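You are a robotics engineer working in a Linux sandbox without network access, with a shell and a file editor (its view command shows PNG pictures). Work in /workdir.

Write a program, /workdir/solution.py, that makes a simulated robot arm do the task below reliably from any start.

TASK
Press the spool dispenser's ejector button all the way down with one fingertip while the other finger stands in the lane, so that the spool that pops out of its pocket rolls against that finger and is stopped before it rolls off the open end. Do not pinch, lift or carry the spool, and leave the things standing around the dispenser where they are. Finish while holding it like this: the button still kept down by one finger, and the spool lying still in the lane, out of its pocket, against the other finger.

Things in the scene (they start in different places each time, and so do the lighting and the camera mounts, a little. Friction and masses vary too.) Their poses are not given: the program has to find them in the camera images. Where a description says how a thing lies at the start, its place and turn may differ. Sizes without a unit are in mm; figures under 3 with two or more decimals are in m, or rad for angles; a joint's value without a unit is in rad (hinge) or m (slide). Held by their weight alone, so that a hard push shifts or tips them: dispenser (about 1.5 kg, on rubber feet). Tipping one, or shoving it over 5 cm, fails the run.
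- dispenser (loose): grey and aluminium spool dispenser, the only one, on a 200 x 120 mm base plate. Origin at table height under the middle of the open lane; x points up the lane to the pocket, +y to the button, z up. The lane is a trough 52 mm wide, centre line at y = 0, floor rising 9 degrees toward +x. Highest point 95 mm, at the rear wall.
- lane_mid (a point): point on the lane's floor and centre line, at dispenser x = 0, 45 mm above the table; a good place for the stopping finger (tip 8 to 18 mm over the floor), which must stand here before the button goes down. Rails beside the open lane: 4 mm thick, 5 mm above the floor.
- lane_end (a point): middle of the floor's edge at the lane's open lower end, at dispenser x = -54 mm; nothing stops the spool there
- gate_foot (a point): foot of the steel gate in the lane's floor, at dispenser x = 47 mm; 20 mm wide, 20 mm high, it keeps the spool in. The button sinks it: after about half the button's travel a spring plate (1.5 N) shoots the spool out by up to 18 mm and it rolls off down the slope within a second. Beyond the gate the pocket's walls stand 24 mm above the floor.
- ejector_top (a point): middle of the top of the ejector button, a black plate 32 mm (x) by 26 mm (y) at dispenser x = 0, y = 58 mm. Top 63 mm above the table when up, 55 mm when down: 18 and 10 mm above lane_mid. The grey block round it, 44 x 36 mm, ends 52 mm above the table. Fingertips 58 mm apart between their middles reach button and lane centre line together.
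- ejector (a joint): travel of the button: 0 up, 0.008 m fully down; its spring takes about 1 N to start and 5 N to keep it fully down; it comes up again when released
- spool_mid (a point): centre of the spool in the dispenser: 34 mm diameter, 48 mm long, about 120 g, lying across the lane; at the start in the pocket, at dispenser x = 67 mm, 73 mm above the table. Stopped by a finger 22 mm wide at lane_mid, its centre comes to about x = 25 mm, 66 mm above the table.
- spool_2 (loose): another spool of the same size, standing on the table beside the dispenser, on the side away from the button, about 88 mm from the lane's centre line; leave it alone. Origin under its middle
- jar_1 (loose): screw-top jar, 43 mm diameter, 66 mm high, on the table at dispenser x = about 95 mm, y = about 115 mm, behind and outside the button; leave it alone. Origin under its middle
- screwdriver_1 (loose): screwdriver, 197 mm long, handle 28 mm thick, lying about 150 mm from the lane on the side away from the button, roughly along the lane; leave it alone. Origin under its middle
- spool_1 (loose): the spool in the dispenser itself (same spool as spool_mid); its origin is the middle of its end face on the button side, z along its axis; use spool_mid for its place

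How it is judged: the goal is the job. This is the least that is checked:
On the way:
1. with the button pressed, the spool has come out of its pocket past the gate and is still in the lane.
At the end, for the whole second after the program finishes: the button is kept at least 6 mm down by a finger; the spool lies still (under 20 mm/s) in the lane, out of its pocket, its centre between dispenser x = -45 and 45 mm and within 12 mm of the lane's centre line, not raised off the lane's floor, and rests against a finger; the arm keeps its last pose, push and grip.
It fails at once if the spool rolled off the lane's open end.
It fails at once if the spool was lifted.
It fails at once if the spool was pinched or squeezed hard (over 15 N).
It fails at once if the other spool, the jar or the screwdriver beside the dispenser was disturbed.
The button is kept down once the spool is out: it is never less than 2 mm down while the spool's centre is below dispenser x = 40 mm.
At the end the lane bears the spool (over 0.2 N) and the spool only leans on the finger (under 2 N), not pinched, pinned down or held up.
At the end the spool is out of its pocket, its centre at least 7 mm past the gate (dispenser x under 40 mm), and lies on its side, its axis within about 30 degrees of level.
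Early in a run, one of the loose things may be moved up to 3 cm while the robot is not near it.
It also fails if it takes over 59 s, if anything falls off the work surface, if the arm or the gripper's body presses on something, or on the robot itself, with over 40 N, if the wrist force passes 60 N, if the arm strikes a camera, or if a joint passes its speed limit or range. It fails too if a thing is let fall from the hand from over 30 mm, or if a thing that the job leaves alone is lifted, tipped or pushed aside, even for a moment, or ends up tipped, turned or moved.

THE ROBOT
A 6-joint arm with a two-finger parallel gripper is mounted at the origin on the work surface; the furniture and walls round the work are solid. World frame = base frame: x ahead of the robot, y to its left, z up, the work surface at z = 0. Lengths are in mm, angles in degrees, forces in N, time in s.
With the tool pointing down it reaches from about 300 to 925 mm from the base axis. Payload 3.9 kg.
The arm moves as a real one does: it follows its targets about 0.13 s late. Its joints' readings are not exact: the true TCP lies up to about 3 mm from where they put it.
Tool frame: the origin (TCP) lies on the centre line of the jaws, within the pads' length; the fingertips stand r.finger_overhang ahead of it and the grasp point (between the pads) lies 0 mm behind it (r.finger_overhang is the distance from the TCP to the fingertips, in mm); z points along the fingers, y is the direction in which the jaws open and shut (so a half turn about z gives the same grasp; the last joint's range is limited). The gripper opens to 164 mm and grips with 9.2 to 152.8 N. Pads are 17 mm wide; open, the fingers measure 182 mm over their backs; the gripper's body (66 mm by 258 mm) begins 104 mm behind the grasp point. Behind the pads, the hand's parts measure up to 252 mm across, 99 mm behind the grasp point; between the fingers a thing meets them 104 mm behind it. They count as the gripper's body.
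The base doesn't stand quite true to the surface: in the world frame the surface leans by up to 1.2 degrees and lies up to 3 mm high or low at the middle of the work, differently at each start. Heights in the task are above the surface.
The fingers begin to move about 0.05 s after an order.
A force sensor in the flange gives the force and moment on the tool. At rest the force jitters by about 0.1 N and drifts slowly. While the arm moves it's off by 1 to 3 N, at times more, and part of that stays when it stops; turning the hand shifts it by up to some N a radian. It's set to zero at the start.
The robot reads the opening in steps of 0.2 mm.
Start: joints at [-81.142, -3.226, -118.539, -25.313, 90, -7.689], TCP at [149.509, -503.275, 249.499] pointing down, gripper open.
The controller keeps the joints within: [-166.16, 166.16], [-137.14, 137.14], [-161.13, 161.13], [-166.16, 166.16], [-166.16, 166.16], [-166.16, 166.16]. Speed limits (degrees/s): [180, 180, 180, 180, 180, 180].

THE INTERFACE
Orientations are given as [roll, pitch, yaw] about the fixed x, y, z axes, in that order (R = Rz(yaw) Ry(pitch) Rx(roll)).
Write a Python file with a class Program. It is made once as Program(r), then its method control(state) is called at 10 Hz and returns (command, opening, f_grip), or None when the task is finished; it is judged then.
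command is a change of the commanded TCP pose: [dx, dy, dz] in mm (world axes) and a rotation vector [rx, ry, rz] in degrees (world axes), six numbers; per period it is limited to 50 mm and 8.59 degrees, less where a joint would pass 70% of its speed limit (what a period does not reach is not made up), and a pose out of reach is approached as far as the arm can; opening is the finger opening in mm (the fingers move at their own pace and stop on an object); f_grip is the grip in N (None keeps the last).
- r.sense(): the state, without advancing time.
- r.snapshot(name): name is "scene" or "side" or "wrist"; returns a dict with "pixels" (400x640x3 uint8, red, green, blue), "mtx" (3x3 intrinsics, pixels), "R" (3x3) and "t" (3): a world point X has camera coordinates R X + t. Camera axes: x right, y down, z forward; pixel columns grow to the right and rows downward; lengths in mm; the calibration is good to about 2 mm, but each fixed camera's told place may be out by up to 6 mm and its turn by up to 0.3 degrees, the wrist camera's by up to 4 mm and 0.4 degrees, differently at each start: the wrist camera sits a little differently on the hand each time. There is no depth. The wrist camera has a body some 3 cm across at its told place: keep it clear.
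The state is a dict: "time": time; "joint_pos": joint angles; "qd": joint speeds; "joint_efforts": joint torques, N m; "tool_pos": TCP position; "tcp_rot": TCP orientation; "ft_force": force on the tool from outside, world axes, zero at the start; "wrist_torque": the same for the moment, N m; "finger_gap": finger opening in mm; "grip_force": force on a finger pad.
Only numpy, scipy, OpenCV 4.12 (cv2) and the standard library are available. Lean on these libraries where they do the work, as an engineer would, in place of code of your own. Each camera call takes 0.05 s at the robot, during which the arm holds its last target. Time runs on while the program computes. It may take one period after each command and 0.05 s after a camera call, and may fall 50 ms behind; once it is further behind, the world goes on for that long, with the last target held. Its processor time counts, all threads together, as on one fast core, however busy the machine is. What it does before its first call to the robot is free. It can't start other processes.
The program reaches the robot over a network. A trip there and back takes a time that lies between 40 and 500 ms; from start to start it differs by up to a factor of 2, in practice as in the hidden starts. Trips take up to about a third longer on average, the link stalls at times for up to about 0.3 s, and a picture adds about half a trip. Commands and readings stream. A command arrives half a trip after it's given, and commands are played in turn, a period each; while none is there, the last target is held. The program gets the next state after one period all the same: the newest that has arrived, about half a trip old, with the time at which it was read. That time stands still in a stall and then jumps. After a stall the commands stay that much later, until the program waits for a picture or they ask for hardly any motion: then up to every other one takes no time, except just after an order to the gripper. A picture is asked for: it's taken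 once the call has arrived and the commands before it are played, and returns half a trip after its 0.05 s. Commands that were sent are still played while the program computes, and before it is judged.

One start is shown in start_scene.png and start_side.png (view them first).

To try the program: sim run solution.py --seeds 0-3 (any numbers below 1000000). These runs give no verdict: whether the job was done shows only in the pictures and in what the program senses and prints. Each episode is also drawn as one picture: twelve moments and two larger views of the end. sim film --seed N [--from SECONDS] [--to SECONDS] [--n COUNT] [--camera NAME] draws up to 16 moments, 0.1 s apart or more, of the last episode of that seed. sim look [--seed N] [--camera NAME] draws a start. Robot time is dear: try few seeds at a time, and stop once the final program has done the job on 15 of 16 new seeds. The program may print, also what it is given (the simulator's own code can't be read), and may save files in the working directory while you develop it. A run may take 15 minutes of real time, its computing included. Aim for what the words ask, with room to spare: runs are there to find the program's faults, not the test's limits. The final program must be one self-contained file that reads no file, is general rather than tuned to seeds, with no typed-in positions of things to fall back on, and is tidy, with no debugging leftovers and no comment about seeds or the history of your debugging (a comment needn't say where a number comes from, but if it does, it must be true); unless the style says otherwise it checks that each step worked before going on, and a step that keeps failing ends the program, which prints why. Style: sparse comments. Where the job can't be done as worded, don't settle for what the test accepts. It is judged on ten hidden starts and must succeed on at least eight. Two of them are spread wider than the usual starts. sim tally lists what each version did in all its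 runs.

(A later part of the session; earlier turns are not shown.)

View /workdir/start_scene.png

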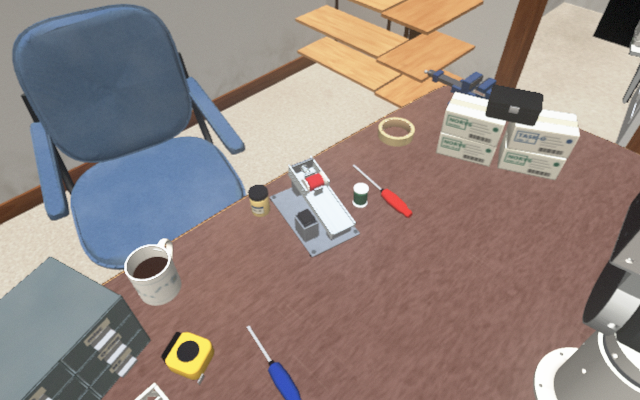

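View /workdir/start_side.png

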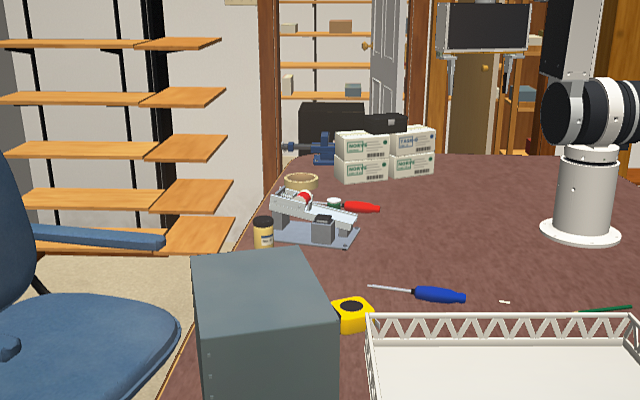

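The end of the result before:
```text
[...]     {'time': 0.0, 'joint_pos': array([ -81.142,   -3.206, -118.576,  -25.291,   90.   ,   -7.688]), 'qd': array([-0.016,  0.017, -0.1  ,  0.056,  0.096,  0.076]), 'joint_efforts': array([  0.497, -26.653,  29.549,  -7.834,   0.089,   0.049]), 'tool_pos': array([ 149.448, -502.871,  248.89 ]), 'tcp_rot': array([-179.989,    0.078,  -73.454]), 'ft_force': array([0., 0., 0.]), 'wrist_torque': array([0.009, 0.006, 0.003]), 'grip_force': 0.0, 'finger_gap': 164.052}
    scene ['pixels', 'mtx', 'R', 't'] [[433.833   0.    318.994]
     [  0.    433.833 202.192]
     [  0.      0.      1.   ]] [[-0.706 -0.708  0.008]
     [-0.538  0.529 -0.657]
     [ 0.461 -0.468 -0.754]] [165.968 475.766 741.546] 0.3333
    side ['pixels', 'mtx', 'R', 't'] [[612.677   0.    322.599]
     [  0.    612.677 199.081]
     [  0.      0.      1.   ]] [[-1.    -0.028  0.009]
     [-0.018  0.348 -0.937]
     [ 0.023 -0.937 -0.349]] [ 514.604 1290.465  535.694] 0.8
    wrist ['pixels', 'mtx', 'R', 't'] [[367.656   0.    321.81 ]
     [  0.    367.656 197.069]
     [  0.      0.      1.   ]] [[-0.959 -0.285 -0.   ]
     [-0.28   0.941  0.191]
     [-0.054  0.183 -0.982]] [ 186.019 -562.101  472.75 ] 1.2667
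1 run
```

```bash
cd /workdir; cat > t.py <<'E'
import pickle,numpy as np,cv2
o=pickle.load(open('d/p0.pkl','rb'))
P=lambda c:c['mtx']@np.c_[c['R'],c['t']]
def tri(a,b):
    X=cv2.triangulatePoints(P(o['scene']),P(o['side']),np.float64(a),np.float64(b));return (X[:3]/X[3]).ravel().round()
def bp(c,u,z):
    C=-c['R'].T@c['t'];d=c['R'].T@np.linalg.solve(c['mtx'],[*u,1]);return (C+d*(z-C[2])/d[2]).round()
print(tri((519,97),(385,117)))
for u,z in (((248,215),80),((267,254),63),((280,234),45),((150,260),95),((398,125),20),((330,165),80),((325,212),80)):print(bp(o['scene'],u,z))
cv2.imwrite('m.png',cv2.resize(o['scene']['pixels'][160:310,170:370,::-1],None,fx=6,fy=6,interpolation=cv2.INTER_CUBIC))
E
python3 t.py
```

View /workdir/m.png

```text
[ 396. -395.  165.]
[644. 188.  80.]
[558. 215.  63.]
[586. 158.  45.]
[674. 382.  95.]
[ 651. -309.   20.]
[629. -28.  80.]
[543.  75.  80.]
```

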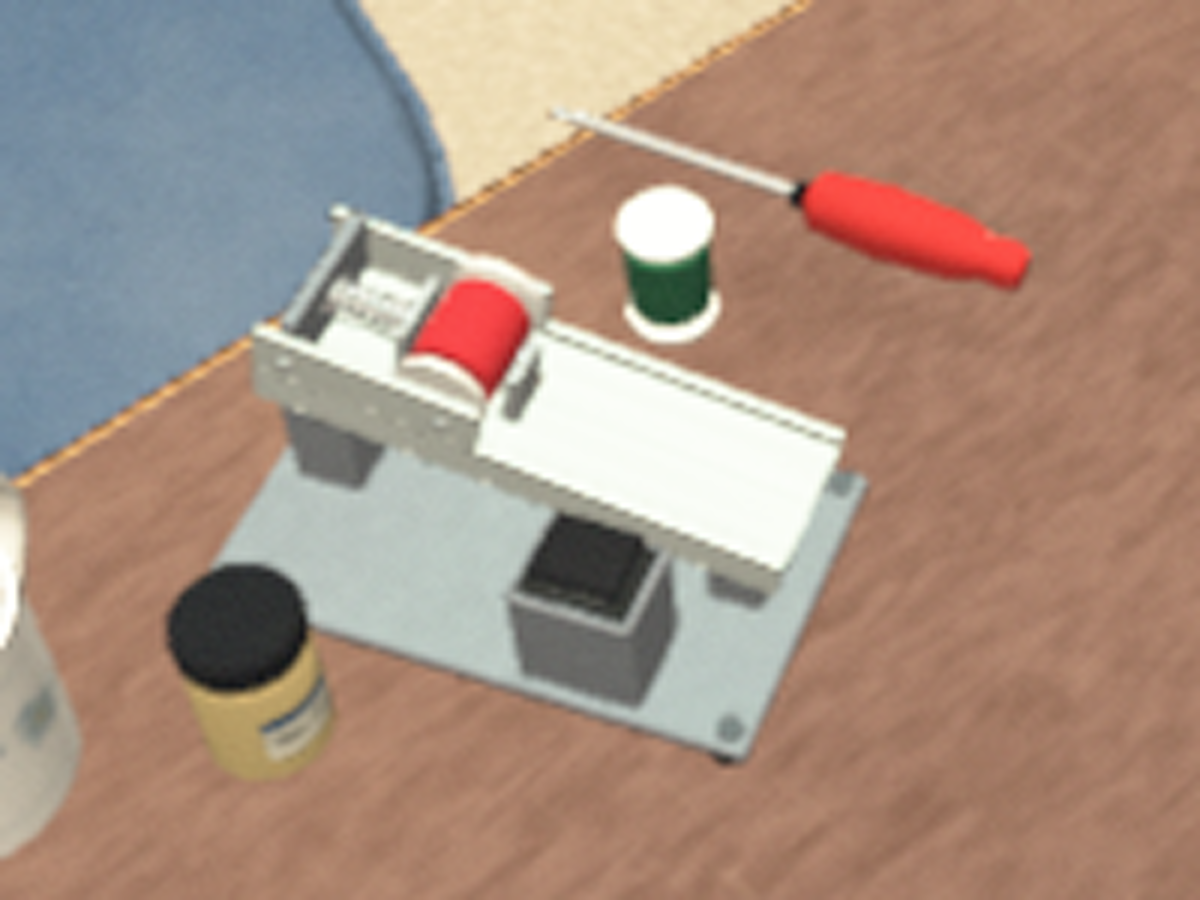

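```bash
cd /workdir; cat > base.py <<'E'
import cv2
import numpy as np
from scipy.spatial.transform import Rotation as Rot
SLOPE=np.tan(np.radians(9))
def patch(xs,ys,z):
    x,y=[a.ravel() for a in np.meshgrid(xs,ys)]
    return np.c_[x,y,z(x)]
L=np.linspace
SPOOL=patch(L(59,75,3),L(-15,15,5),lambda x:73+np.sqrt(14**2-(x-67)**2))
BUTTON=patch(L(-13,13,4),L(48,68,4),lambda x:63+0*x)
LANE=patch(L(-50,30,7),L(-23,23,4),lambda x:45+SLOPE*x)
def project(c,X):
    p=(X@c['R'].T+c['t'])@c['mtx'].T
    return p[...,:2]/p[...,2:]
def back(c,uv,z):
    C=-c['R'].T@c['t']; d=np.c_[uv,np.ones(len(uv))]@np.linalg.inv(c['mtx']).T@c['R']
    return C+d*((z-C[2])/d[:,2])[:,None]
def place(P,X):
    P=np.atleast_2d(P);c,s=np.cos(P[:,2:3]),np.sin(P[:,2:3])
    return np.stack([P[:,:1]+c*X[:,0]-s*X[:,1],P[:,1:2]+s*X[:,0]+c*X[:,1],0*c+X[:,2]],-1)
def maps(c):
    im=c['pixels'].astype(np.float32);r,g,b=cv2.split(im)
    red=np.clip(((r-np.maximum(g,b))/(r+20)-.3)/.2,0,1)
    dark=np.clip((105-im.max(2))/45,0,1)
    pale=np.clip((im.min(2)-120)/90,0,1)
    return red,dark,pale
def score(c,M,P):
    s=1
    for m,X in zip(M,(SPOOL,BUTTON,LANE)):
        s=s*cv2.remap(m,project(c,place(P,X)).astype(np.float32),None,cv2.INTER_LINEAR).mean(1)
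    return s
def coarse(c):
    M=maps(c)
    n,_,st,ce=cv2.connectedComponentsWithStats((M[0]>.5).astype(np.uint8))
    best=(0,None);al=[]
    for w in back(c,ce[1:][st[1:,4]>25],80):
        a,dx,dy=[v.ravel() for v in np.meshgrid(np.radians(np.arange(-180,180,3)),L(-6,6,5),L(-6,6,5))]
        P=np.c_[w[0]+dx-67*np.cos(a),w[1]+dy-67*np.sin(a),a]
        s=score(c,M,P);al.append(round(float(s.max()),2))
        if s.max()>best[0]:best=(s.max(),P[s.argmax()])
    print(al,best[1][:2],np.degrees(best[1][2]))
    return best[1]
E
python3 -c "
from base import *
import pickle,time
c=pickle.load(open('d/p0.pkl','rb'))['scene']
for i in range(1,9):
    c['pixels']=cv2.imread(f'pics/look_{i}.png')[...,::-1];t=time.time();coarse(c);print(time.time()-t)
"
cat base.py > p1.py; cat >> p1.py <<'E'
import pickle
class Program:
    def __init__(s,r):
        s.r=r;s.g=s.run();s.gap=48;s.log=[]
    def control(s,st):
        s.st=st
        c=next(s.g,None)
        return None if c is None else (c,s.gap,20)
    def move(s,p,R,v=25):
        d=p-s.p;w=(R*s.R.inv()).as_rotvec(degrees=True)
        n=int(np.ceil(max(np.linalg.norm(d)/v,np.linalg.norm(w)/4,2)*1.5))
        for f in np.diff((1-np.cos(L(0,np.pi,n+1)))/2): yield np.r_[d,w]*f
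        s.p,s.R=p,R
    def snap(s,n):
        for i in range(8): yield np.zeros(6)
        c=s.r.snapshot(n);s.log.append((n,c,s.st));print(s.st['time'],s.st['tool_pos']-s.p,s.st['ft_force'],s.st['finger_gap'])
    def run(s):
        s.p=s.st['tool_pos'].copy();s.R=Rot.from_euler('xyz',s.st['tcp_rot'],degrees=True)
        yield from s.snap('scene')
        P=coarse(s.log[0][1])
        R=Rot.from_euler('xyz',[np.pi,0,P[2]])
        yield from s.move(s.p+[0,0,40],s.R)
        for x,z in ((-30,260),(-30,140),(0,110),(0,92)):
            yield from s.move(place(P,np.array([[x,29,z]]))[0,0],R)
            yield from s.snap('wrist')
        yield from s.snap('scene')
        yield from s.snap('side')
        pickle.dump((P,s.log),open('/workdir/d/p1_%d.pkl'%P[1],'wb'))
E
```

```text
[0.23, 0.9] [584.42787753 158.83759969] 27.0
0.047598838806152344
[0.88, 0.02] [565.27960002  -4.92660362] -21.0
0.040065765380859375
[0.86, 0.38] [523.28266869 -26.65922102] 3.0000000000000004
0.040947675704956055
[0.52, 0.11] [583.51510215  52.17361499] -21.0
0.03964352607727051
[0.88, 0.11] [477.06274522  87.63799726] -12.000000000000002
0.0410919189453125
[0.71, 0.25] [496.10039378  -9.0689164 ] -3.0000000000000004
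0.0404820442199707
[0.58, 0.12] [555.5665657   75.66335776] -14.999999999999998
0.041596412658691406
[0.03, 0.34] [481.94257969 132.56354177] 14.999999999999998
0.04092574119567871
```

```bash
cd /workdir; sim run p1.py --seeds 1; sim run p1.py --seeds 8;  sim run p1.py --seeds 4; ls d pics; python3 -c "
import pickle,glob,cv2,numpy as np
rows=[]
for f in sorted(glob.glob('d/p1_*')):
    P,l=pickle.load(open(f,'rb'));rows.append(np.vstack([c['pixels'][:270,:,::-1] for n,c,s in l[:4]]))
cv2.imwrite('m.png',np.hstack(rows))"
```

View /workdir/m.png

```text
seed 1: ran (16.59 s)
  peaks (forces smoothed over 0.04 s; joint_speed as a share of its limit): {'wrist_N': 2.29, 'joint_speed': 0.22}
  printed:
    0.6667 [-0.00865098  0.02015826 -0.01516072] [-0.22667971  0.13155596  0.0565359 ] 99.82
    [0.23, 0.9] [584.42787753 158.83759969] 27.0
    6.9333 [ 0.06962334 -0.40162783  0.66639795] [ 0.65833053  8.74697425 -0.14216974] 47.957
    9.0 [ 0.24256545 -0.36704828  0.87612318] [0.36656268 8.72321409 0.61225593] 47.957
    10.5667 [ 0.02739556 -0.42262155  0.73058525] [0.40679232 8.73171848 0.08703909] 47.957
    12.1417 [ 0.17970584 -0.36659353  0.76247757] [0.29082264 8.45162252 0.08329693] 47.957
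    13.4167 [ 0.06040309 -0.35503705  0.59470364] [0.51249557 8.67858963 0.55628008] 47.957
    14.6917 [ 0.04615644 -0.35548223  0.58078011] [0.52849962 8.4151842  0.27480414] 47.957
seed 1 drawn, picture: /workdir/pics/film_2_1.png
1 run
seed 8: ran (15.97 s)
  peaks (forces smoothed over 0.04 s; joint_speed as a share of its limit): {'wrist_N': 2.16, 'joint_speed': 0.27}
  printed:
    0.6667 [-0.00992174 -0.07509463  0.11049479] [0.14855868 0.14254537 0.21842213] 98.518
    [0.04, 0.39] [480.51795862 102.44490981] 14.999999999999998
    6.4167 [ 0.02440314 -0.19260045  0.21883388] [8.54581477 1.05110255 0.1876105 ] 47.957
    8.475 [ 0.15007822 -0.14413805  0.40261962] [8.91035545 1.63538486 0.1658788 ] 47.957
    10.025 [-0.07526255 -0.17569034  0.27640424] [8.70435002 1.68579691 0.30190479] 47.957
    11.575 [ 0.146782   -0.17340502  0.34301026] [ 8.52302414  2.14491231 -0.31338402] 47.957
    12.8333 [-0.06415963 -0.1984315   0.12959798] [9.18382586 1.82974714 0.08171509] 47.957
    14.0833 [-0.02299248 -0.20948859  0.16422975] [ 8.98483386  2.01198123 -0.29279687] 47.957
seed 8 drawn, picture: /workdir/pics/film_3_8.png
1 run
seed 4: ran (15.87 s)
  peaks (forces smoothed over 0.04 s; joint_speed as a share of its limit): {'wrist_N': 2.24, 'joint_speed': 0.23}
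  printed:
    0.675 [-0.00238782  0.00788007  0.03348924] [0.08993763 0.37171973 0.0105561 ] 96.131
    [0.52, 0.12] [572.35598944  32.68157772] -24.000000000000004
    6.5 [ 0.05106183 -0.48135526  0.48887831] [ 3.22002995 -1.80236966 -0.29852057] 47.957
    8.525 [ 0.1729502  -0.41456506  0.68394061] [ 3.58037242e+00 -1.13274601e+00  2.26513993e-03] 47.957
    10.05 [ 0.00745785 -0.33155608  0.59474614] [ 2.68203503 -1.41341634  0.14376715] 47.957
    11.575 [ 0.09761515 -0.45457542  0.55687627] [ 2.78610873 -1.37509172  0.387379  ] 47.957
    12.8 [-0.01311475 -0.41603565  0.40406042] [ 3.34460565 -1.49959387  0.51827087] 47.957
    14.0167 [-0.01957145 -0.41859491  0.41674578] [ 3.3726383  -1.37033069  0.74217675] 47.957
seed 4 drawn, picture: /workdir/pics/film_4_4.png
1 run
d:
p0.pkl
p1_102.pkl
p1_158.pkl
p1_32.pkl

pics:
film_2_1.png
film_3_8.png
film_4_4.png
look_1.png
look_10.png
look_2.png
look_3.png
look_4.png
look_5.png
look_6.png
look_7.png
look_8.png
look_9.png
```

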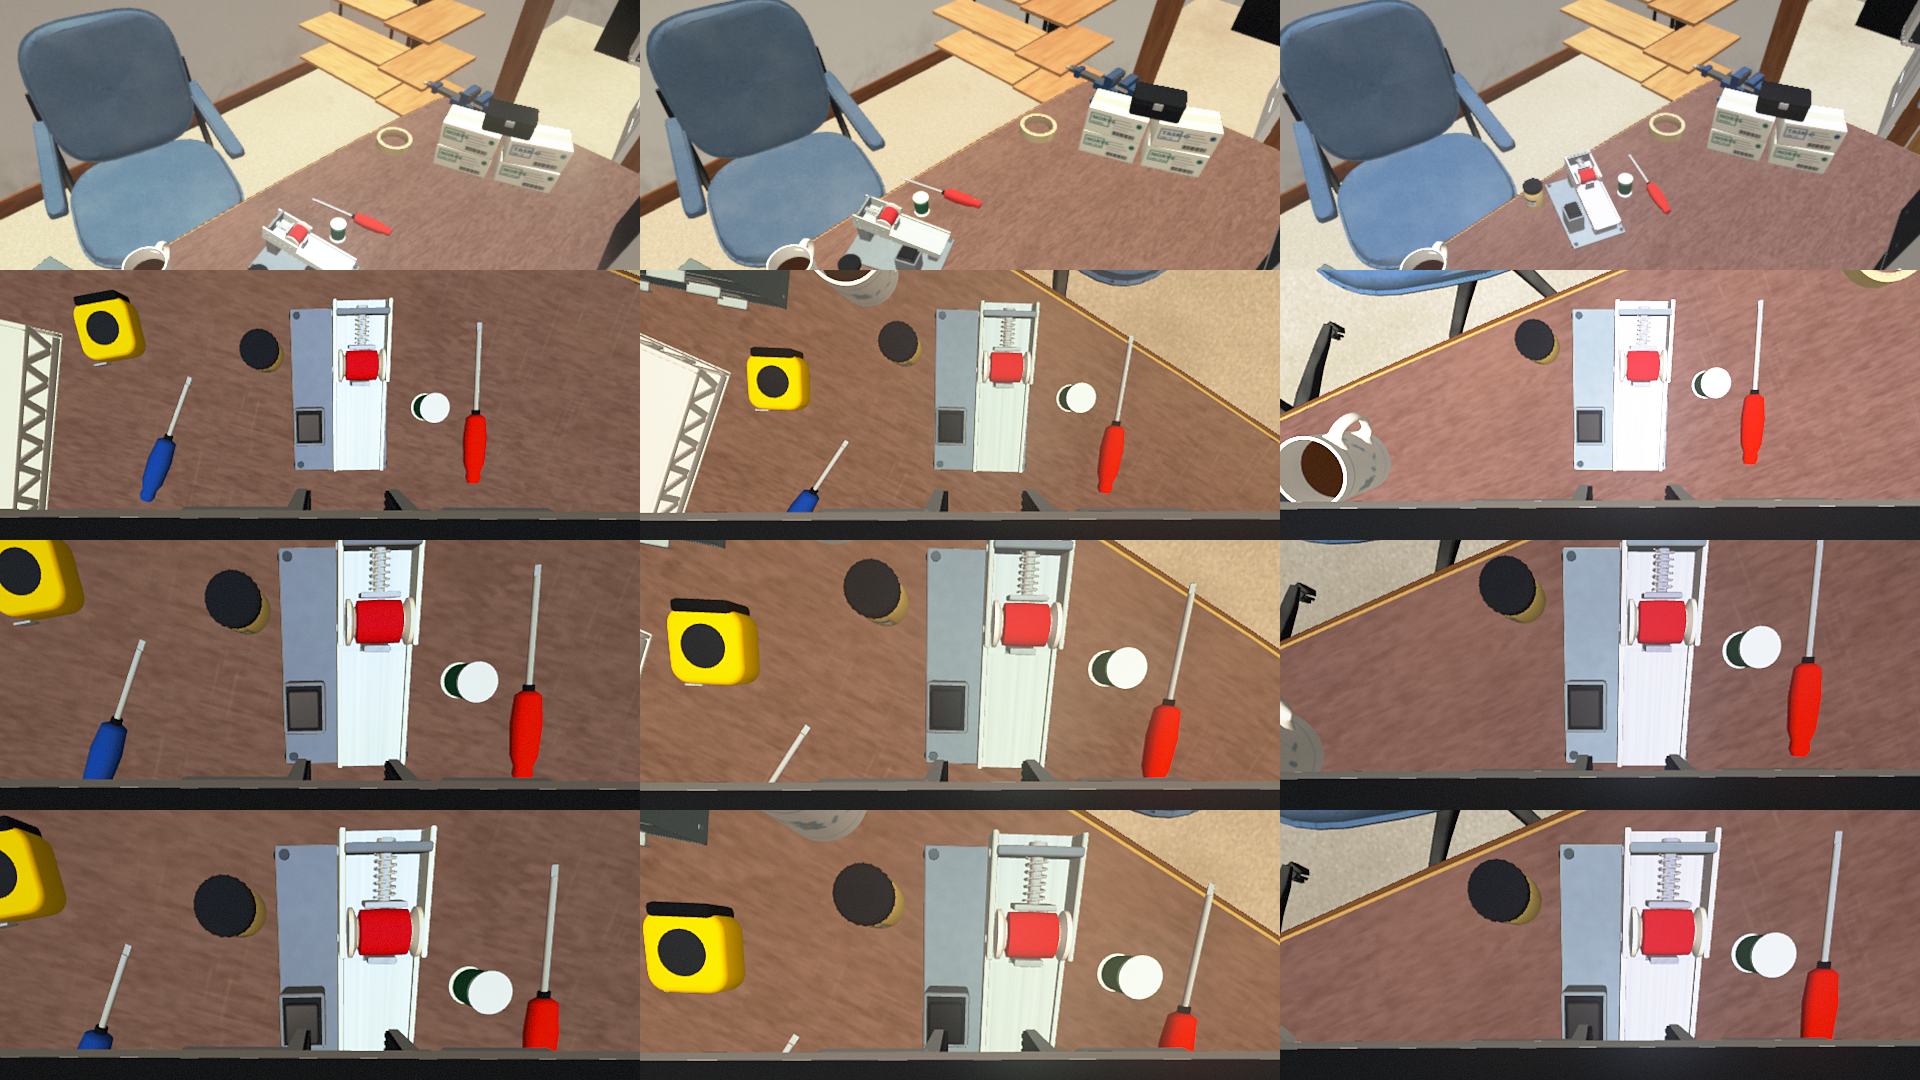

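```bash
cd /workdir; cat > t.py <<'E'
from base import *
import pickle,glob
np.set_printoptions(precision=2,suppress=True)
rows=[]
for f in sorted(glob.glob('d/p1_*')):
    P,l=pickle.load(open(f,'rb'))
    n,c,st=l[1]
    R=Rot.from_euler('xyz',st['tcp_rot'],degrees=True).as_matrix()
    print((-c['R'].T@c['t']-st['tool_pos'])@R,Rot.from_matrix(c['R']@R).as_euler('xyz',degrees=True),c['mtx'].ravel())
    k=10
    im=cv2.resize(c['pixels'][205:255,275:425,::-1],None,fx=k,fy=k,interpolation=cv2.INTER_CUBIC)
    im=(255*(im/255)**.7).astype(np.uint8)
    for u in project(c,np.array([[x,y,11] for x in(8.5,0) for y in(-24,24)])@R.T+st['tool_pos']):
        cv2.circle(im,tuple(((u-[275,205]+.5)*k).astype(int).tolist()),4,(0,255,0),-1)
    rows.append(im)
cv2.imwrite('m.png',np.vstack(rows))
P,l=pickle.load(open('d/p1_102.pkl','rb'))
out=[]
for i,h in ((2,110),(4,110),(5,60),(6,60)):
    c=l[i][1];u=project(c,place(P,np.array([[20,29,60]]))[0])[0]
    out.append(cv2.resize(cv2.getRectSubPix(c['pixels'],(2*h,2*h),tuple(u))[...,::-1],(770,770),interpolation=cv2.INTER_CUBIC))
cv2.imwrite('m2.png',np.vstack([np.hstack(out[:2]),np.hstack(out[2:])]))
E
python3 t.py
```

View /workdir/m.png

View /workdir/m2.png

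```text
[  66.89  -18.25 -223.93] [ -0.    10.93 -89.99] [367.66   0.   321.81   0.   367.66 197.07   0.     0.     1.  ]
[  66.9   -18.24 -223.88] [ -0.01  10.93 -89.99] [367.66   0.   321.81   0.   367.66 197.07   0.     0.     1.  ]
[  66.88  -18.28 -223.95] [ -0.    10.92 -89.98] [367.66   0.   321.81   0.   367.66 197.07   0.     0.     1.  ]
```

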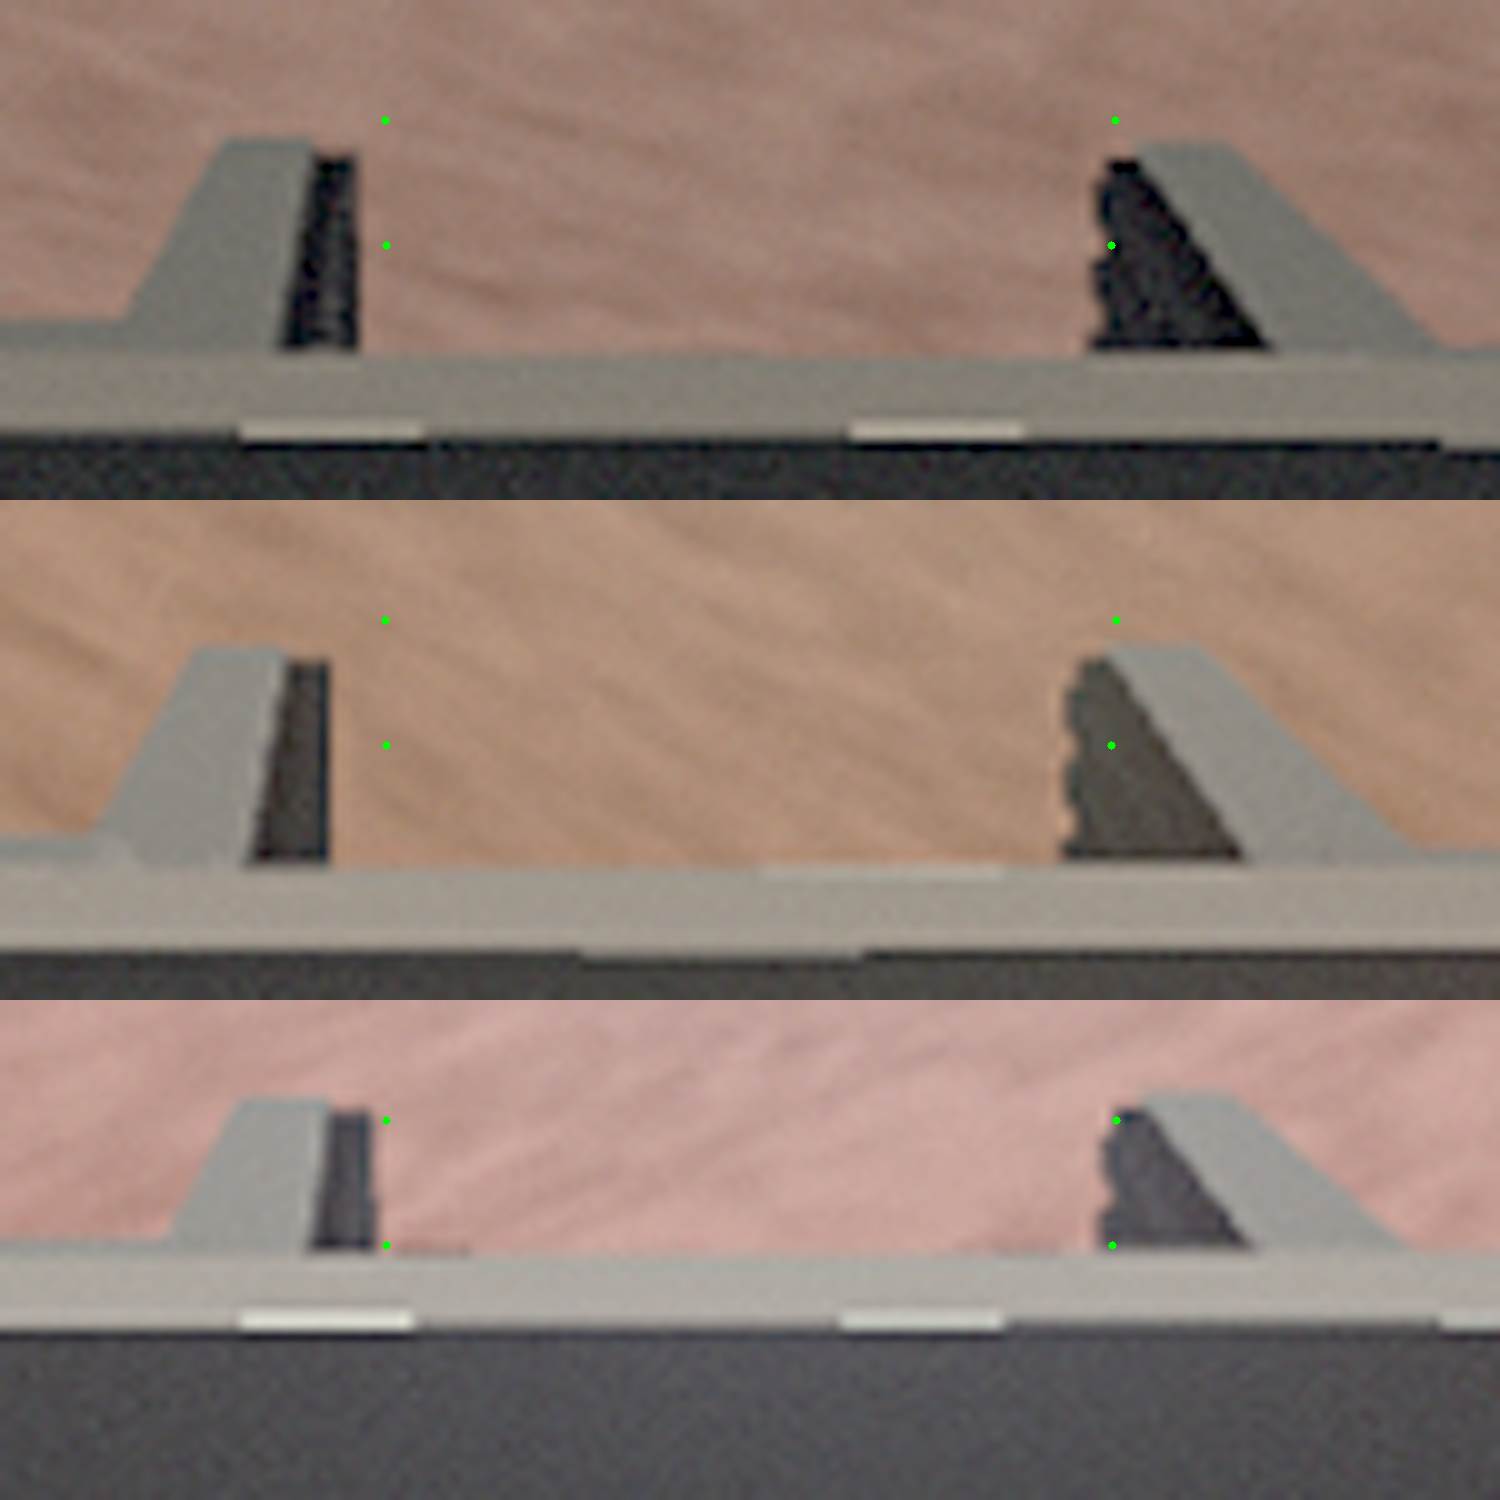

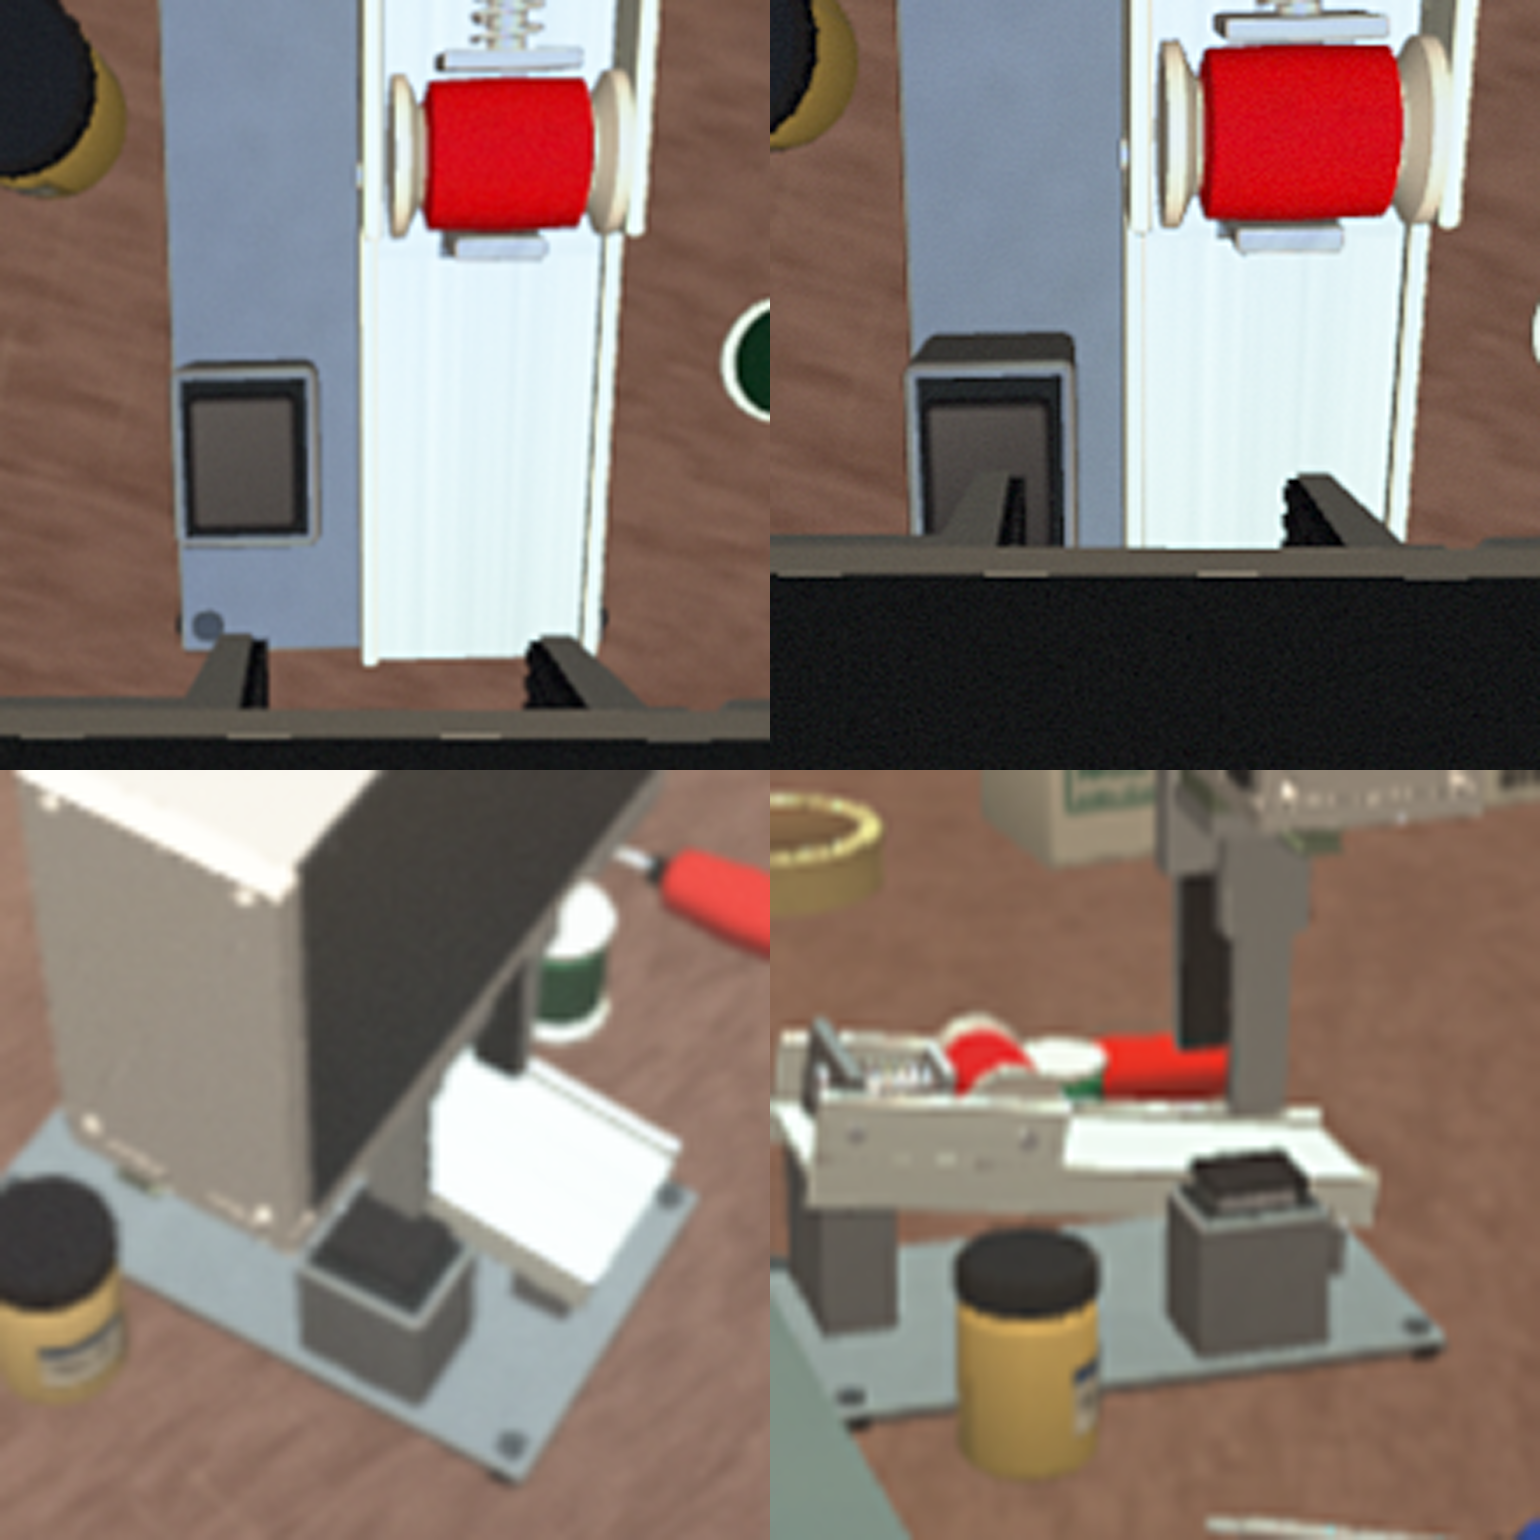

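```bash
cd /workdir; cat > vis.py <<'E'
"""Press the dispenser's button with one finger and stop the spool with the other.

Lengths are in mm. A dispenser pose is (x, y, z, yaw) in the world, yaw in rad.
"""
import cv2
import numpy as np
from scipy.optimize import least_squares
from scipy.spatial.transform import Rotation

BUTTON_Y, BUTTON_UP, BUTTON_TRAVEL = 58.0, 63.0, 8.0
POCKET_X, SPOOL_RADIUS, CORE_RADIUS = 67.0, 17.0, 15.0
FINGER_WIDTH, FINGER_THICKNESS = 17.0, 9.0
OPENING = BUTTON_Y - FINGER_THICKNESS


def floor_z(x):
    return 45.0 + np.tan(np.radians(9.0)) * x


def patch(xs, ys, height):
    x, y = (a.ravel() for a in np.meshgrid(np.linspace(*xs), np.linspace(*ys)))
    return np.c_[x, y, np.broadcast_to(height(x), x.shape)]


CORE = patch((59, 75, 3), (-12, 12, 5),
             lambda x: 73.0 + np.sqrt(CORE_RADIUS ** 2 - (x - POCKET_X) ** 2))
BUTTON = patch((-13, 13, 4), (48, 68, 4), lambda x: BUTTON_UP)
LANE = patch((-48, 28, 7), (-21, 21, 4), floor_z)

# Outlines seen from above: points, and the direction from the bright side to the dark.
OUTLINES = [
    (patch((-48, 40, 12), (30, 30, 1), lambda x: floor_z(x) + 5), (0, 1, 0)),
    (patch((-48, 40, 12), (-30, -30, 1), lambda x: floor_z(x) + 5), (0, -1, 0)),
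    (patch((55, 110, 8), (30, 30, 1), lambda x: floor_z(x) + 24), (0, 1, 0)),
    (patch((55, 110, 8), (-30, -30, 1), lambda x: floor_z(x) + 24), (0, -1, 0)),
    (patch((-54, -54, 1), (-20, 20, 10), floor_z), (-1, 0, 0)),
    (patch((20, 20, 1), (47, 69, 6), lambda x: 52.0), (-1, 0, 0)),
    (patch((-20, -20, 1), (47, 69, 6), lambda x: 52.0), (1, 0, 0)),
    (patch((-15, 15, 6), (42, 42, 1), lambda x: 52.0), (0, 1, 0)),
    (patch((-15, 15, 6), (74, 74, 1), lambda x: 52.0), (0, -1, 0)),
]
EDGE_POINTS = np.vstack([points for points, _ in OUTLINES])
EDGE_NORMALS = np.vstack([[normal] * len(points) for points, normal in OUTLINES])


def to_world(pose, points):
    """Dispenser points in the world, for one pose or for an array of poses."""
    x, y, z, yaw = np.moveaxis(np.asarray(pose)[..., None], -2, 0)
    px, py, pz = np.atleast_2d(points).T
    c, s = np.cos(yaw), np.sin(yaw)
    return np.stack([x + c * px - s * py, y + s * px + c * py, z + pz], -1)


def to_dispenser(pose, points):
    return Rotation.from_euler("z", -pose[3]).apply(points - pose[:3])


def project(view, points):
    p = (points @ view["R"].T + view["t"]) @ view["mtx"].T
    return p[..., :2] / p[..., 2:]


def back_project(view, pixels, z):
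    pixels = np.atleast_2d(pixels)
    eye = -view["R"].T @ view["t"]
    rays = np.c_[pixels, np.ones(len(pixels))] @ np.linalg.inv(view["mtx"]).T @ view["R"]
    return eye + rays * ((z - eye[2]) / rays[:, 2:])


def sample(image, pixels):
    return cv2.remap(image.astype(np.float32), pixels.astype(np.float32), None,
                     cv2.INTER_LINEAR, borderMode=cv2.BORDER_REPLICATE)


def red_blobs(view):
    """Mask of the strongly red pixels, and the centres of its blobs."""
    r, g, b = cv2.split(view["pixels"].astype(np.float32))
    mask = (r - np.maximum(g, b) > 0.36 * (r + 30)).astype(np.uint8)
    mask = cv2.morphologyEx(mask, cv2.MORPH_OPEN, np.ones((3, 3), np.uint8))
    _, _, stats, centres = cv2.connectedComponentsWithStats(mask)
    areas = stats[1:, cv2.CC_STAT_AREA]
    return mask, [centres[i + 1] for i in np.argsort(-areas)[:8] if areas[i] > 25]


def search_dispenser(view):
    """Rough pose: a red spool with a bright lane and a dark button in their places."""
    red, centres = red_blobs(view)
    lightest, darkest = view["pixels"].max(2), view["pixels"].min(2)
    shifts = np.linspace(-6, 6, 5)
    yaw, dx, dy = (a.ravel() for a in
                   np.meshgrid(np.radians(np.arange(-180, 180, 2)), shifts, shifts))
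    best, best_score = None, 0.25
    for centre in centres:
        x, y, _ = back_project(view, centre, 78.0)[0]
        poses = np.c_[x + dx - POCKET_X * np.cos(yaw), y + dy - POCKET_X * np.sin(yaw),
                      np.zeros_like(yaw), yaw]
        core, lane, button = (sample(image, project(view, to_world(poses, points)))
                              for image, points in ((red, CORE), (darkest, LANE), (lightest, BUTTON)))
        contrast = lane.mean(1) - lane.std(1) - button.mean(1) - button.std(1)
        score = core.mean(1) * contrast / (lane.mean(1) + 20)
        if score.max() > best_score:
            best, best_score = poses[score.argmax()], score.max()
    return best


def find_edges(view, grey, pose, reach):
    """Strongest bright-to-dark step within reach (pixels) across each outline point."""
    pixels = project(view, to_world(pose, EDGE_POINTS))
    normals = project(view, to_world(pose, EDGE_POINTS + EDGE_NORMALS)) - pixels
    normals /= np.linalg.norm(normals, axis=1, keepdims=True)
    offsets = np.arange(-reach, reach + 0.1, 0.2)
    lines = pixels[:, None] + offsets[:, None] * normals[:, None]
    drop = sample(grey, lines - 0.7 * normals[:, None]) - sample(grey, lines + 0.7 * normals[:, None])
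    return pixels + offsets[drop.argmax(1), None] * normals, normals, drop.max(1) > 10


def fit_dispenser(view):
    """Accurate pose from a wrist picture, or None if the outlines do not agree with it."""
    pose = search_dispenser(view)
    if pose is None:
        return None
    grey = cv2.GaussianBlur(view["pixels"].min(2).astype(np.float32), (0, 0), 0.6)
    for reach in (8, 4, 2.5):
        found, normals, seen = find_edges(view, grey, pose, reach)

        def misfit(p):
            return ((project(view, to_world(p, EDGE_POINTS)) - found) * normals).sum(1)[seen]

        pose = least_squares(lambda p: np.r_[misfit(p), p[2] / 4], pose,
                             loss="soft_l1", f_scale=0.5, x_scale=[1, 1, 1, 0.01]).x
    return pose if np.sum(np.abs(misfit(pose)) < 1.2) > 0.65 * len(EDGE_POINTS) else None
E
cat > t.py <<'E'
from vis import *
import pickle,glob,time
np.set_printoptions(precision=2,suppress=True,linewidth=200)
out=[]
for f in sorted(glob.glob('d/p1_*')):
    P,l=pickle.load(open(f,'rb'))
    print(search_dispenser(l[0][1]),search_dispenser(l[6][1]))
    for n,c,st in l[1:3]:
        t=time.process_time();p=fit_dispenser(c);t=time.process_time()-t
        g=cv2.GaussianBlur(c["pixels"].min(2).astype(np.float32), (0, 0), 0.6)
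        fo,no,se=find_edges(c,g,p,2.5);u=project(c,to_world(p,EDGE_POINTS));r=((fo-u)*no).sum(1)
        print(p*[1,1,1,57.3],round(t,2),np.array([np.median(a) for a in np.split(r,np.cumsum([len(o[0]) for o in OUTLINES])[:-1])]),(abs(r[se])<1.2).sum()/len(r),[to_dispenser(p,back_project(c,b,73+p[2]))[0] for b in red_blobs(c)[1]])
        k=3;im=cv2.resize(c['pixels'][:250,250:450,::-1],None,fx=k,fy=k,interpolation=cv2.INTER_CUBIC)
        for a in u: cv2.circle(im,tuple(((a-[250,0]+.5)*k).astype(int).tolist()),2,(0,200,0),-1)
        out.append(im)
cv2.imwrite('m.png',np.vstack([np.hstack(out[0::2]),np.hstack(out[1::2])]))
E
python3 t.py
```

View /workdir/m.png

```text
[482.11 103.43   0.     0.28] None
[481.6  106.95   2.36  16.01] 0.05 [0.1 0.3 0.1 0.  0.1 0.4 1.7 1.2 0.7] 0.8648648648648649 [array([ -23.35, -127.25,   73.  ]), array([67.81, -0.92, 73.  ])]
[481.73 106.78   2.19  16.14] 0.05 [-0.1  0.1  0.1  0.1  0.4  0.1  1.9  1.7  0.6] 0.8108108108108109 [array([ -19.47, -118.9 ,   73.  ]), array([67.93, -1.23, 73.  ])]
[582.63 161.9    0.     0.45] [-1097.9  -2063.67     0.      -1.64]
[583.36 160.27  -0.99  25.38] 0.06 [ 0.1  0.  -0.1 -0.3  0.2  0.2  1.6  1.5  0.5] 0.8243243243243243 [array([ -27.27, -124.13,   73.  ]), array([68.53, -1.09, 73.  ])]
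[583.5  159.75  -0.71  25.39] 0.05 [-0.1  0.1 -0.1 -0.3  0.5  0.1  2.   1.9  0.4] 0.8243243243243243 [array([ -19.19, -116.24,   73.  ]), array([69.11, -1.62, 73.  ])]
[570.42  34.5    0.    -0.42] None
[575.95  34.94   5.69 -23.77] 0.05 [ 0.3  1.3 -0.2 -0.3  0.3  0.1  2.1  1.3  0.9] 0.7567567567567568 [array([   1.04, -122.1 ,   73.  ]), array([67.26, -0.64, 73.  ])]
[575.65  34.46   1.27 -24.  ] 0.05 [-0.1  0.1 -0.1  0.1  0.5  0.1  2.1  1.5  0.7] 0.8108108108108109 [array([   3.2 , -115.69,   73.  ]), array([68.08, -1.25, 73.  ])]
```

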